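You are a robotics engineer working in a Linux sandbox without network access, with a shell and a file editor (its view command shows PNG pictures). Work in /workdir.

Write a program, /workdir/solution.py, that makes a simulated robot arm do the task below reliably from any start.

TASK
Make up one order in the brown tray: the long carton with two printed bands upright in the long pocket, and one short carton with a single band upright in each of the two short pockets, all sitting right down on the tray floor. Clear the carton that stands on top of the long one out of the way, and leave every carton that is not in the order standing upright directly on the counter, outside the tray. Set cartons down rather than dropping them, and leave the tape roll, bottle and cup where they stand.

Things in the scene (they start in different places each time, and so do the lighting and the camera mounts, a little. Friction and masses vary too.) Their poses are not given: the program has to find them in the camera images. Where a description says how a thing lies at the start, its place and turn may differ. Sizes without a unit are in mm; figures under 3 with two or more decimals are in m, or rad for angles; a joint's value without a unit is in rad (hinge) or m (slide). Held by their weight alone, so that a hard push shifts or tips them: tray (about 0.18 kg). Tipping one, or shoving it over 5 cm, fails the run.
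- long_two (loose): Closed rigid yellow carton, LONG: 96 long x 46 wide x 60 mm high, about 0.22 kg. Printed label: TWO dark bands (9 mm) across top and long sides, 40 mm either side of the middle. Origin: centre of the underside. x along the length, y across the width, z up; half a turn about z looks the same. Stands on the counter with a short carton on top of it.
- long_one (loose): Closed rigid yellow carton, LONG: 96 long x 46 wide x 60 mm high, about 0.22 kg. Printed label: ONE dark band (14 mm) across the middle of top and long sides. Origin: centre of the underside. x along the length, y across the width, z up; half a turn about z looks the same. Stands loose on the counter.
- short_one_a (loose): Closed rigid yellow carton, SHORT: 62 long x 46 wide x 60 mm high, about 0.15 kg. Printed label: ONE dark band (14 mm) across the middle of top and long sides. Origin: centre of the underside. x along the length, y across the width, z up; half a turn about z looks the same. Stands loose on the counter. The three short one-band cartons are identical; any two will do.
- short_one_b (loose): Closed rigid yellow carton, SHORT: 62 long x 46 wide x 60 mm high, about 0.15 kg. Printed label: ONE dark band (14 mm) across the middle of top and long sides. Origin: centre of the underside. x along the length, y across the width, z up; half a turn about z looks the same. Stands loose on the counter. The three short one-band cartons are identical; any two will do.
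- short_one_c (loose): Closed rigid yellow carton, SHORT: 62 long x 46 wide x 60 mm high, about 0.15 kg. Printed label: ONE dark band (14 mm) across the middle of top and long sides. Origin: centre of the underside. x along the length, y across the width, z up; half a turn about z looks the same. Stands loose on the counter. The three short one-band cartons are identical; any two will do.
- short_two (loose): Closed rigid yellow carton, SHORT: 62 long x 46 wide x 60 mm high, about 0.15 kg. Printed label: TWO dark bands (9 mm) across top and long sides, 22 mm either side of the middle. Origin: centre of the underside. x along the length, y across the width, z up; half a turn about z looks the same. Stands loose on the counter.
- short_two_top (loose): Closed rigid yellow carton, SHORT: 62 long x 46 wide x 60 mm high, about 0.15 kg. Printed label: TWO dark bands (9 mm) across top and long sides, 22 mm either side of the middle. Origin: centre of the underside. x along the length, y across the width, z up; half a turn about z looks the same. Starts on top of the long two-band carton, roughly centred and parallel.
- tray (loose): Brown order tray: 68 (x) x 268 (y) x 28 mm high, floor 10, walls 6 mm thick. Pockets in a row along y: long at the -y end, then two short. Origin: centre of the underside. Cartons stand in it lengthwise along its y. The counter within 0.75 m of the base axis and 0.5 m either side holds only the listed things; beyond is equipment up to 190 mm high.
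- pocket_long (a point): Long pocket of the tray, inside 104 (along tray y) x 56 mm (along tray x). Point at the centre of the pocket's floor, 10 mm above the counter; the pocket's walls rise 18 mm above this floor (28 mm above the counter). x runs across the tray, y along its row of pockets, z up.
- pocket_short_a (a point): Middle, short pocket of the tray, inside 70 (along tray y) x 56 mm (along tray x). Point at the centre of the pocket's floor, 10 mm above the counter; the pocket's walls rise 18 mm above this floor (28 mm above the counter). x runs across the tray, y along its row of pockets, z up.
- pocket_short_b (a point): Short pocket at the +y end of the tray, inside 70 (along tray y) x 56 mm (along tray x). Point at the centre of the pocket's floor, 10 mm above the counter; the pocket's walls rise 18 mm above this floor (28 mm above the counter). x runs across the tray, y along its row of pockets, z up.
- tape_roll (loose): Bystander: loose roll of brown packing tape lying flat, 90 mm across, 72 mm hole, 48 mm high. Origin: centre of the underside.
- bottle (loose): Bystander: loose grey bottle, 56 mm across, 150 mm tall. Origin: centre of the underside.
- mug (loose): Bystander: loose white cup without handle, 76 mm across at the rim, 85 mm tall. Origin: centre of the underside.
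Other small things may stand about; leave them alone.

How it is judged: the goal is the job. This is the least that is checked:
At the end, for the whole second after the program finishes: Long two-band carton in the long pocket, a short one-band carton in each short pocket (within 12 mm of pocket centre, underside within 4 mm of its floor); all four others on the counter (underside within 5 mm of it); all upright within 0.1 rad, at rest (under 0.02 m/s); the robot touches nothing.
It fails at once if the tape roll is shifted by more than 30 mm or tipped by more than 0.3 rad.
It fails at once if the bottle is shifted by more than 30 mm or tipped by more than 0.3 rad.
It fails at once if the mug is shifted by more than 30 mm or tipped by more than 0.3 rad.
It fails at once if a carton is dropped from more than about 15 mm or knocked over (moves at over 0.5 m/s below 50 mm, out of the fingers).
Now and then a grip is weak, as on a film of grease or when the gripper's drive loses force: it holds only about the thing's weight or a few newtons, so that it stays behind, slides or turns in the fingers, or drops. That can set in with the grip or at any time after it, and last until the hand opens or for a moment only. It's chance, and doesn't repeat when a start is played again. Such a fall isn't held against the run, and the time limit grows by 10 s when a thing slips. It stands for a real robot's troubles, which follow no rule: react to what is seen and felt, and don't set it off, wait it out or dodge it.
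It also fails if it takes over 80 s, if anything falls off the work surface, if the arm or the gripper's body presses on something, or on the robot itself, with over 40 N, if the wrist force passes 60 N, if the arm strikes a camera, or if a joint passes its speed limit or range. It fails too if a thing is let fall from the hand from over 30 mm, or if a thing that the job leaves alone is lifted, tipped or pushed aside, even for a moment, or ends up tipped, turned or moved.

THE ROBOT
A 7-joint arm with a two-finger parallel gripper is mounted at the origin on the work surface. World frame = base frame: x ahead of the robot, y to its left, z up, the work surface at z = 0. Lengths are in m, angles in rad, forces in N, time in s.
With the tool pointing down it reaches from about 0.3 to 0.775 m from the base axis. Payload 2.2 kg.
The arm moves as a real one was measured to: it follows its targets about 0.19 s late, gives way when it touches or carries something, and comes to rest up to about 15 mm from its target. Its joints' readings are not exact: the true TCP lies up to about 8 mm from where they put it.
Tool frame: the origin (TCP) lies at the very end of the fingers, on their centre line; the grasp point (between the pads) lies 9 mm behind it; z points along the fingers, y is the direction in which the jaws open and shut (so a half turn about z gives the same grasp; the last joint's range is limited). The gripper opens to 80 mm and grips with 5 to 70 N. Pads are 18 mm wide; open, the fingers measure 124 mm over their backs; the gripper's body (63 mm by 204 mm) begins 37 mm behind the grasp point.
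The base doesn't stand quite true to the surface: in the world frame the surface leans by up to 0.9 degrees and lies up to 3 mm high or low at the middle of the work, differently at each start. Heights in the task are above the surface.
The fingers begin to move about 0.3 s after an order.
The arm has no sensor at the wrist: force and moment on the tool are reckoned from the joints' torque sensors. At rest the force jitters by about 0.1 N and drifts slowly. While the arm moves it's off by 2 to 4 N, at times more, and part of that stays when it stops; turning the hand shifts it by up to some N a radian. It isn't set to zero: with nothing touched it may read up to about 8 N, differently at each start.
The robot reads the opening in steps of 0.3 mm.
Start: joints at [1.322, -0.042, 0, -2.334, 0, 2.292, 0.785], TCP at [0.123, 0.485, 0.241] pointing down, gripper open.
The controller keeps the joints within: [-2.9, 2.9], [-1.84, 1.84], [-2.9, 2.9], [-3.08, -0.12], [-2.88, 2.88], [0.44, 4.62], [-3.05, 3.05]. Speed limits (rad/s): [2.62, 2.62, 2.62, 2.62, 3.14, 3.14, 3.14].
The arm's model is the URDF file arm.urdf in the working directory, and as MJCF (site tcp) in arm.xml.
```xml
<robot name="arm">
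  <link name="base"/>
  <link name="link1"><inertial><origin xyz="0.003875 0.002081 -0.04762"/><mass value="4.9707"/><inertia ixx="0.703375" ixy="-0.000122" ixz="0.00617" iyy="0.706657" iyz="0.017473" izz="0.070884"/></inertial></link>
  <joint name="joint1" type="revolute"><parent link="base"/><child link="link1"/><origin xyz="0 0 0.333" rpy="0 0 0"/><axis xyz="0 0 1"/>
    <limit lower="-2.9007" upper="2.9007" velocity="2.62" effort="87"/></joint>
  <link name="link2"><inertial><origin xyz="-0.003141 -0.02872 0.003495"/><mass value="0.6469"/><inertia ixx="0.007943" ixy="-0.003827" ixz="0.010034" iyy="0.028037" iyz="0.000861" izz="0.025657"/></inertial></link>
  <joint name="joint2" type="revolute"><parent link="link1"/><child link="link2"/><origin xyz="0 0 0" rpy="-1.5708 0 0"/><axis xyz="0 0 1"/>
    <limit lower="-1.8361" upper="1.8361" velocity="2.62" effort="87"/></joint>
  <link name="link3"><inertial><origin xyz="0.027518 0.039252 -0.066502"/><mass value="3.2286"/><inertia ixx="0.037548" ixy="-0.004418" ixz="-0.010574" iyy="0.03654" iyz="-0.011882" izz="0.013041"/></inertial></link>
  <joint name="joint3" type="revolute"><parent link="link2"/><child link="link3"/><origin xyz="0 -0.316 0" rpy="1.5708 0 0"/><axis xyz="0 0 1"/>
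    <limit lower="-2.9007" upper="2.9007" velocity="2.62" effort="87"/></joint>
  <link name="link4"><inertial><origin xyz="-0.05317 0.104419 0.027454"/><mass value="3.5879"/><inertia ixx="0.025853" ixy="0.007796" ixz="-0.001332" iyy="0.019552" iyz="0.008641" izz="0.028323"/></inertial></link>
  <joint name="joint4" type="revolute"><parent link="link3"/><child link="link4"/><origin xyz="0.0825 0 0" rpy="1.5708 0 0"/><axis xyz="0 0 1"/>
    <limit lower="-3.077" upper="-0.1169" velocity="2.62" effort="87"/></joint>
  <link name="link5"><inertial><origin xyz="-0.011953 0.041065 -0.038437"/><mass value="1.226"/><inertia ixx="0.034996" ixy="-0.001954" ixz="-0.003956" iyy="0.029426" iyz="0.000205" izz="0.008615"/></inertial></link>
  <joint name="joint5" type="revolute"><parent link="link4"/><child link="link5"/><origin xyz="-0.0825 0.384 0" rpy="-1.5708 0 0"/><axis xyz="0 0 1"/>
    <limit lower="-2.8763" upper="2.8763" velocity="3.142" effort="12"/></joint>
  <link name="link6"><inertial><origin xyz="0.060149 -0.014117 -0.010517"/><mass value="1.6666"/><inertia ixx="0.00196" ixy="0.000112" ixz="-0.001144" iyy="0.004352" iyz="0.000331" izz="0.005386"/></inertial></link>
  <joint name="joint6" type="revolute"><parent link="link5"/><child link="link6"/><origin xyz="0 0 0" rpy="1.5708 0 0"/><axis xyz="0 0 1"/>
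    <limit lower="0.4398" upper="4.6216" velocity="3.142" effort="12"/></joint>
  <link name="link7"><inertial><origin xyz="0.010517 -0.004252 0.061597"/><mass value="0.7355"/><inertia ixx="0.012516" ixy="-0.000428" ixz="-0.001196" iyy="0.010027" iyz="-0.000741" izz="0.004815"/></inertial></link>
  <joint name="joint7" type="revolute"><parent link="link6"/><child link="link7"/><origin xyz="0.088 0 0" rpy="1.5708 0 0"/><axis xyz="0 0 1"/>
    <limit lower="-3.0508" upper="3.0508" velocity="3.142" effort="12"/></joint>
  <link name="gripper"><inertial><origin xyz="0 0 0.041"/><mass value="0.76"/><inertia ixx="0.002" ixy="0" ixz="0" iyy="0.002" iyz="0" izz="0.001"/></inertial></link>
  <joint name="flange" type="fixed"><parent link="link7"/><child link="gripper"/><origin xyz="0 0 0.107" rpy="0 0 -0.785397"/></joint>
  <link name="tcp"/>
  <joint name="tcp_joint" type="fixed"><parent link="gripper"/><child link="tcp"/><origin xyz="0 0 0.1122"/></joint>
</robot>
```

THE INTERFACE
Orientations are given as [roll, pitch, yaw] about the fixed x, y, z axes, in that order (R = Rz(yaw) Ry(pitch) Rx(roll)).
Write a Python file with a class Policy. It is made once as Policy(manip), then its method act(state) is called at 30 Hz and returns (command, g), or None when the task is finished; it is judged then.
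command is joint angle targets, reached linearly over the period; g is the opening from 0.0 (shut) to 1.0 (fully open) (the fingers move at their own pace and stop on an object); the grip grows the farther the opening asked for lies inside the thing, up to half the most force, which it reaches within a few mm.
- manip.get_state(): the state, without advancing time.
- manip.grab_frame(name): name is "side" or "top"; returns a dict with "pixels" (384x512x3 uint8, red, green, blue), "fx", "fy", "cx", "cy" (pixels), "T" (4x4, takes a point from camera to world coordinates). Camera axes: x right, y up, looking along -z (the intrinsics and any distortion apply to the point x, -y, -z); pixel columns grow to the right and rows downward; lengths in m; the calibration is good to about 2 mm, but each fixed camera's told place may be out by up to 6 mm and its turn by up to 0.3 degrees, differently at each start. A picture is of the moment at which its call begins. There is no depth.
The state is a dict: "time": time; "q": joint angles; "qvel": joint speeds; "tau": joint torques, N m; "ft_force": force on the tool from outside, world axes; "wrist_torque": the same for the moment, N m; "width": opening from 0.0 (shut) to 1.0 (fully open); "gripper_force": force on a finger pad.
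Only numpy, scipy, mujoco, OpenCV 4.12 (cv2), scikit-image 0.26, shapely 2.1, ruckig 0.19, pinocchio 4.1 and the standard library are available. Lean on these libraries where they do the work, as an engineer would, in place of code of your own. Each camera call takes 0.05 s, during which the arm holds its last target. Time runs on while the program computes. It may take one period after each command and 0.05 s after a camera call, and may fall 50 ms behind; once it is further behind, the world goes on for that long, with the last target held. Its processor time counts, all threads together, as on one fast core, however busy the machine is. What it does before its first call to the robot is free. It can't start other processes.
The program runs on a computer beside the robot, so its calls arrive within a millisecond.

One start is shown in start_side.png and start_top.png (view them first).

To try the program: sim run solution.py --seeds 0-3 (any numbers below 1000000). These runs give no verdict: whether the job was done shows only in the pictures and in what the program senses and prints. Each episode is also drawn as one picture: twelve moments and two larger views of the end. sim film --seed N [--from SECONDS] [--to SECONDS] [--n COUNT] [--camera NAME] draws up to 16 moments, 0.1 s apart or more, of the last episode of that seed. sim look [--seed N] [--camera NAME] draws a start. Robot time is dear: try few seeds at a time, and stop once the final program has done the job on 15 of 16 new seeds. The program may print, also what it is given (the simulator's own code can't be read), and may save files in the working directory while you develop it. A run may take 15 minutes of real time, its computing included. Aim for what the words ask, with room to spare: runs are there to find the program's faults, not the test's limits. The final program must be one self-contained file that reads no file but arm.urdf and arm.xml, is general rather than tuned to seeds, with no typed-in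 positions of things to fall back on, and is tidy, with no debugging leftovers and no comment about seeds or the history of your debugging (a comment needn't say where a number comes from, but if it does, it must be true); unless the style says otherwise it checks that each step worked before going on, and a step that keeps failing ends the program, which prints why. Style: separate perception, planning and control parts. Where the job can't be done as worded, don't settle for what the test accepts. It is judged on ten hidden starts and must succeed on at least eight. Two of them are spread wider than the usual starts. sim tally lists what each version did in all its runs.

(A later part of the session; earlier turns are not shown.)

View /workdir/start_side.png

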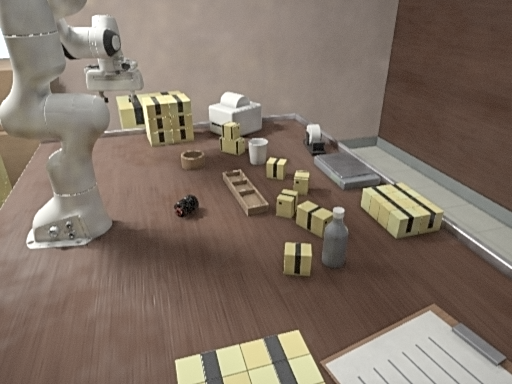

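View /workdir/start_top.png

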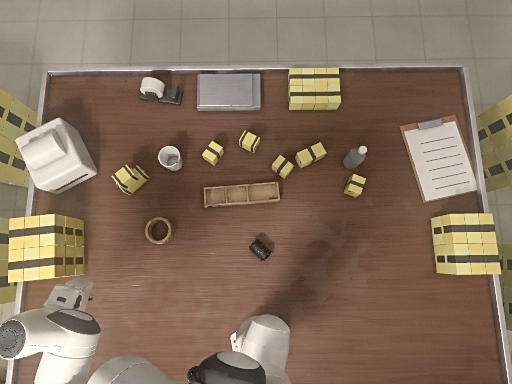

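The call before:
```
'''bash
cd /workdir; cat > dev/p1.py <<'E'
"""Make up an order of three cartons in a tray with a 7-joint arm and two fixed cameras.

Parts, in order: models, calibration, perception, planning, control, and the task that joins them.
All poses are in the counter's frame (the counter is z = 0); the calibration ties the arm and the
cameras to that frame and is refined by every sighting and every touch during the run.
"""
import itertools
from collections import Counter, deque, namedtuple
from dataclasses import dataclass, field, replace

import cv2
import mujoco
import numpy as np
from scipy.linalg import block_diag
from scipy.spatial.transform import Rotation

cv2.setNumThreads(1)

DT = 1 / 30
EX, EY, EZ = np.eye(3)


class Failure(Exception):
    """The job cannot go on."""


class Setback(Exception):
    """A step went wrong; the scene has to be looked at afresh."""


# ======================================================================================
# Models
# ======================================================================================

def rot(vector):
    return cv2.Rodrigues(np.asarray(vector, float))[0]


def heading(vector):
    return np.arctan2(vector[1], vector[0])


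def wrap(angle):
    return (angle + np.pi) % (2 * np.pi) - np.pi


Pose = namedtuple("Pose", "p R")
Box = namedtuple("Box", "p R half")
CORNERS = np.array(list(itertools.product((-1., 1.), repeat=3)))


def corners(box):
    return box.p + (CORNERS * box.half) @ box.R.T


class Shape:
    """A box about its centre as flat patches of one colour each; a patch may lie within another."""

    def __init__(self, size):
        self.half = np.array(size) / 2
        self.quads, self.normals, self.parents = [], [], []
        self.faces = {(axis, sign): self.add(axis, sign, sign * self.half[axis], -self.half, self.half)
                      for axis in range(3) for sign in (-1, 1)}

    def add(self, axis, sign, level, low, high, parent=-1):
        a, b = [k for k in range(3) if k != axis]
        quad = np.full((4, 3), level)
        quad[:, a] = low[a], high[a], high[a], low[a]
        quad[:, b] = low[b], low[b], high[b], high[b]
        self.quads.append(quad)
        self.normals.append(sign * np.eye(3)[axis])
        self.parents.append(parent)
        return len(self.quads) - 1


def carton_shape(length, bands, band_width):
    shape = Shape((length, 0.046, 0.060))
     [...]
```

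View /tmp/a.png

```text
  found ['short_one'] [0.562 0.135 0.03 ] 0.9575860500335693
  found ['long_one'] [0.578 0.384 0.03 ] 0.9529128670692444
  found ['short_one'] [0.405 0.482 0.03 ] 0.949630081653595
  found ['short_one'] [ 0.67  -0.002  0.03 ] 0.9466121196746826
  found ['short_two'] [0.663 0.219 0.03 ] 0.9443319439888
  found ['long_two', 'short_two'] [ 0.447 -0.359  0.03 ] 0.8901570439338684
  tray [np.float64(0.49), np.float64(0.5)]
  sight top tray seen 1.00 misfit 0.49
   upd [0.004 0.008] chi 2.2948894231245677e-06 sd [0.181 0.177]
  sight top short_two seen 0.61 misfit 0.12
   upd [-0.1  -1.11] chi 0.03368303059461351 sd [0.174 0.172]
  sight top short_one seen 0.97 misfit 0.13
   upd [-0.407  0.28 ] chi 0.007469432236162765 sd [0.175 0.172]
  sight top long_one seen 0.97 misfit 0.14
   upd [-0.407  0.315] chi 0.007855197976926463 sd [0.172 0.173]
  sight top short_one seen 0.96 misfit 0.12
   upd [-0.405  0.161] chi 0.005175132637061127 sd [0.173 0.172]
  sight top short_one seen 0.98 misfit 0.13
   upd [-0.391  0.244] chi 0.0069891217191275275 sd [0.172 0.174]
  sight top short_two seen 0.97 misfit 0.14
   upd [0.138 0.444] chi 0.007772668914303351 sd [0.176 0.173]
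  sight top long_two seen 0.39 misfit 0.22
   upd [-0.589  0.096] chi 0.010627105557446042 sd [0.181 0.181]
   upd [2. 0.] chi 0.5001115144140279 sd [2. 2.]
  post 0.91681737
  post 0.86522615
  post 14.910513
  sight side tray seen 0.99 misfit 0.50
   upd [ 0.174 -1.79 ] chi 1.8528932719039217 sd [0.183 0.18 ]
  sight side short_two seen 0.79 misfit 0.15
   upd [-0.008  0.421] chi 0.1266326285969726 sd [0.172 0.173]
  sight side short_one seen 0.84 misfit 0.22
   upd [0.685 1.726] chi 17.977645898400326 sd [0.18  0.177]
  sight side long_one seen 0.96 misfit 0.28
   upd [-0.044  0.701] chi 5.607175014160365 sd [0.183 0.178]
  sight side short_one seen 1.00 misfit 0.26
   upd [ 0.071 -0.743] chi 3.915838936961274 sd [0.183 0.175]
  sight side short_two seen 0.88 misfit 0.16
   upd [0.1  0.06] chi 0.1704226757922803 sd [0.179 0.174]
  sight side long_two seen 0.68 misfit 0.33
   upd [0.37  1.521] chi 15.39309959744889 sd [0.176 0.183]
  post 0.9477688
  post 0.8716042
  post 14.878641
0 cpu 4.46 4 [-6.892  8.851  0.819] [-0.117 -0.024 -1.794  2.872  0.247  1.502  0.62  -0.198  3.407 -0.631  0.193 -2.344]
  found ['short_one'] [0.456 0.414 0.03 ] 0.9576149582862854
  found ['short_one'] [0.449 0.309 0.03 ] 0.957515299320221
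  found ['short_two'] [ 0.654 -0.042  0.03 ] 0.9555131793022156
  found ['short_one'] [0.602 0.198 0.03 ] 0.9547469019889832
  found ['long_one'] [ 0.527 -0.444  0.03 ] 0.9455235004425049
  found ['long_two', 'short_two'] [ 0.577 -0.254  0.03 ] 0.9108535051345825
  tray [np.float64(0.46), np.float64(0.47)]
  sight top tray seen 1.00 misfit 0.46
   upd [-0.002 -0.   ] chi 1.541053436951934e-07 sd [0.191 0.18 ]
  sight top short_two seen 0.62 misfit 0.11
   upd [ 0.163 -0.042] chi 0.0008341216385591114 sd [0.173 0.173]
  sight top short_one seen 0.96 misfit 0.13
   upd [-0.256  0.037] chi 0.0019899487000609476 sd [0.172 0.175]
  sight top short_one seen 0.97 misfit 0.14
   upd [-0.3   -0.049] chi 0.0028706612135670205 sd [0.173 0.175]
  sight top short_two seen 1.00 misfit 0.14
   upd [-0.166  0.197] chi 0.0023241046087927814 sd [0.173 0.175]
  sight top short_one seen 0.98 misfit 0.13
   upd [-0.314  0.113] chi 0.003563909256801961 sd [0.174 0.173]
  sight top long_one seen 0.96 misfit 0.15
   upd [-0.154 -0.022] chi 0.0007331801859753109 sd [0.173 0.173]
  sight top long_two seen 0.45 misfit 0.25
   upd [-0.095  1.208] chi 0.05116511105555435 sd [0.181 0.182]
   upd [-4. -3.] chi 3.3312764110753634 sd [2. 2.]
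  post 0.6678923
  post 0.8640536
  post 14.517166
  sight side tray seen 0.99 misfit 0.31
   upd [-1.962 -1.538] chi 3.2998436742266484 sd [0.176 0.172]
  sight side short_two seen 0.72 misfit 0.21
   upd [-0.45  -0.794] chi 0.8312658529086369 sd [0.179 0.175]
  sight side short_one seen 0.47 misfit 0.26
   upd [0.455 0.323] chi 0.8494692222841429 sd [0.186 0.178]
  sight side short_one seen 0.76 misfit 0.34
   upd [0.048 0.115] chi 0.21315950018904556 sd [0.201 0.19 ]
  sight side short_two seen 0.59 misfit 0.18
   upd [-0.21  -0.765] chi 4.473601733419745 sd [0.183 0.184]
  sight side short_one seen 0.88 misfit 0.25
   upd [ 0.314 -0.329] chi 2.8499189894760795 sd [0.18  0.178]
  sight side long_one seen 0.99 misfit 0.22
   upd [0.637 0.849] chi 2.85573392524205 sd [0.173 0.172]
  sight side long_two seen 0.67 misfit 0.35
   upd [0.646 0.782] chi 9.750466426751789 sd [0.176 0.177]
  post 0.6840363
  post 0.9498928
  post 14.549207
1 cpu 4.38 4 [-4.882 -9.818  1.68 ] [ 2.115 -1.628  0.215 -0.686 -1.877  1.382 -3.34   2.23   3.327  2.492 -1.203  1.846]
  found ['long_one'] [0.625 0.108 0.03 ] 0.9623879194259644
  found ['short_one'] [0.626 0.347 0.03 ] 0.9595049023628235
  found ['short_one'] [ 0.621 -0.017  0.03 ] 0.9583544731140137
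  found ['short_one'] [ 0.532 -0.269  0.03 ] 0.958150327205658
  found ['short_two'] [0.478 0.464 0.03 ] 0.9446216225624084
  found ['long_two', 'short_two'] [ 0.505 -0.417  0.03 ] 0.8983069062232971
  tray [np.float64(0.54), np.float64(0.47)]
  sight top tray seen 1.00 misfit 0.47
   upd [-0.083 -0.027] chi 0.0002450515758953147 sd [0.175 0.174]
  sight top short_two seen 0.67 misfit 0.13
   upd [-0.647 -0.723] chi 0.025809870835219913 sd [0.173 0.175]
  sight top short_two seen 0.96 misfit 0.14
   upd [-0.012 -0.152] chi 0.0007343705017975935 sd [0.177 0.176]
  sight top long_one seen 0.98 misfit 0.12
   upd [-0.167 -0.259] chi 0.003359508378097327 sd [0.172 0.173]
  sight top short_one seen 1.00 misfit 0.12
   upd [0.107 0.172] chi 0.001500741845075771 sd [0.173 0.173]
  sight top short_one seen 0.97 misfit 0.13
   upd [-0.317  0.063] chi 0.003429620833208714 sd [0.174 0.173]
  sight top short_one seen 0.97 misfit 0.14
   upd [-0.155 -0.007] chi 0.0007589406415168587 sd [0.174 0.172]
  sight top long_two seen 0.32 misfit 0.13
   upd [-1.056  0.858] chi 0.06391077340347481 sd [0.18  0.211]
   upd [2. 0.] chi 0.5305714156751496 sd [2. 2.]
  post 0.59254247
  post 0.6113162
  post 15.0
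  sight side tray seen 0.99 misfit 0.26
   upd [0.137 0.078] chi 0.01350711580949348 sd [0.176 0.172]
  sight side short_two seen 0.63 misfit 0.16
   upd [ 0.164 -1.465] chi 0.9001583399383674 sd [0.175 0.172]
  sight side short_two seen 0.61 misfit 0.25
   upd [0.843 0.686] chi 7.341410668899549 sd [0.194 0.187]
  sight side long_one seen 0.82 misfit 0.22
   upd [0.275 0.413] chi 1.790537296722475 sd [0.181 0.176]
  sight side short_one seen 0.96 misfit 0.24
   upd [0.088 0.111] chi 0.2596661926086279 sd [0.185 0.177]
  sight side short_one seen 0.70 misfit 0.19
   upd [ 0.137 -0.153] chi 0.5447921881473046 sd [0.2   0.179]
  sight side short_one seen 0.61 misfit 0.19
   upd [-0.057  0.193] chi 0.4590423366564257 sd [0.177 0.176]
  sight side long_two seen 0.58 misfit 0.39
   upd [0.282 1.152] chi 8.346884963841712 sd [0.175 0.181]
  post 0.6095797
  post 0.6335328
  post 15.0
2 cpu 4.49 4 [-9.525  2.957  0.704] [-0.237  0.393 -1.203  2.976  0.014  1.575  0.376 -0.689  2.577 -1.694  0.028 -2.191]
```

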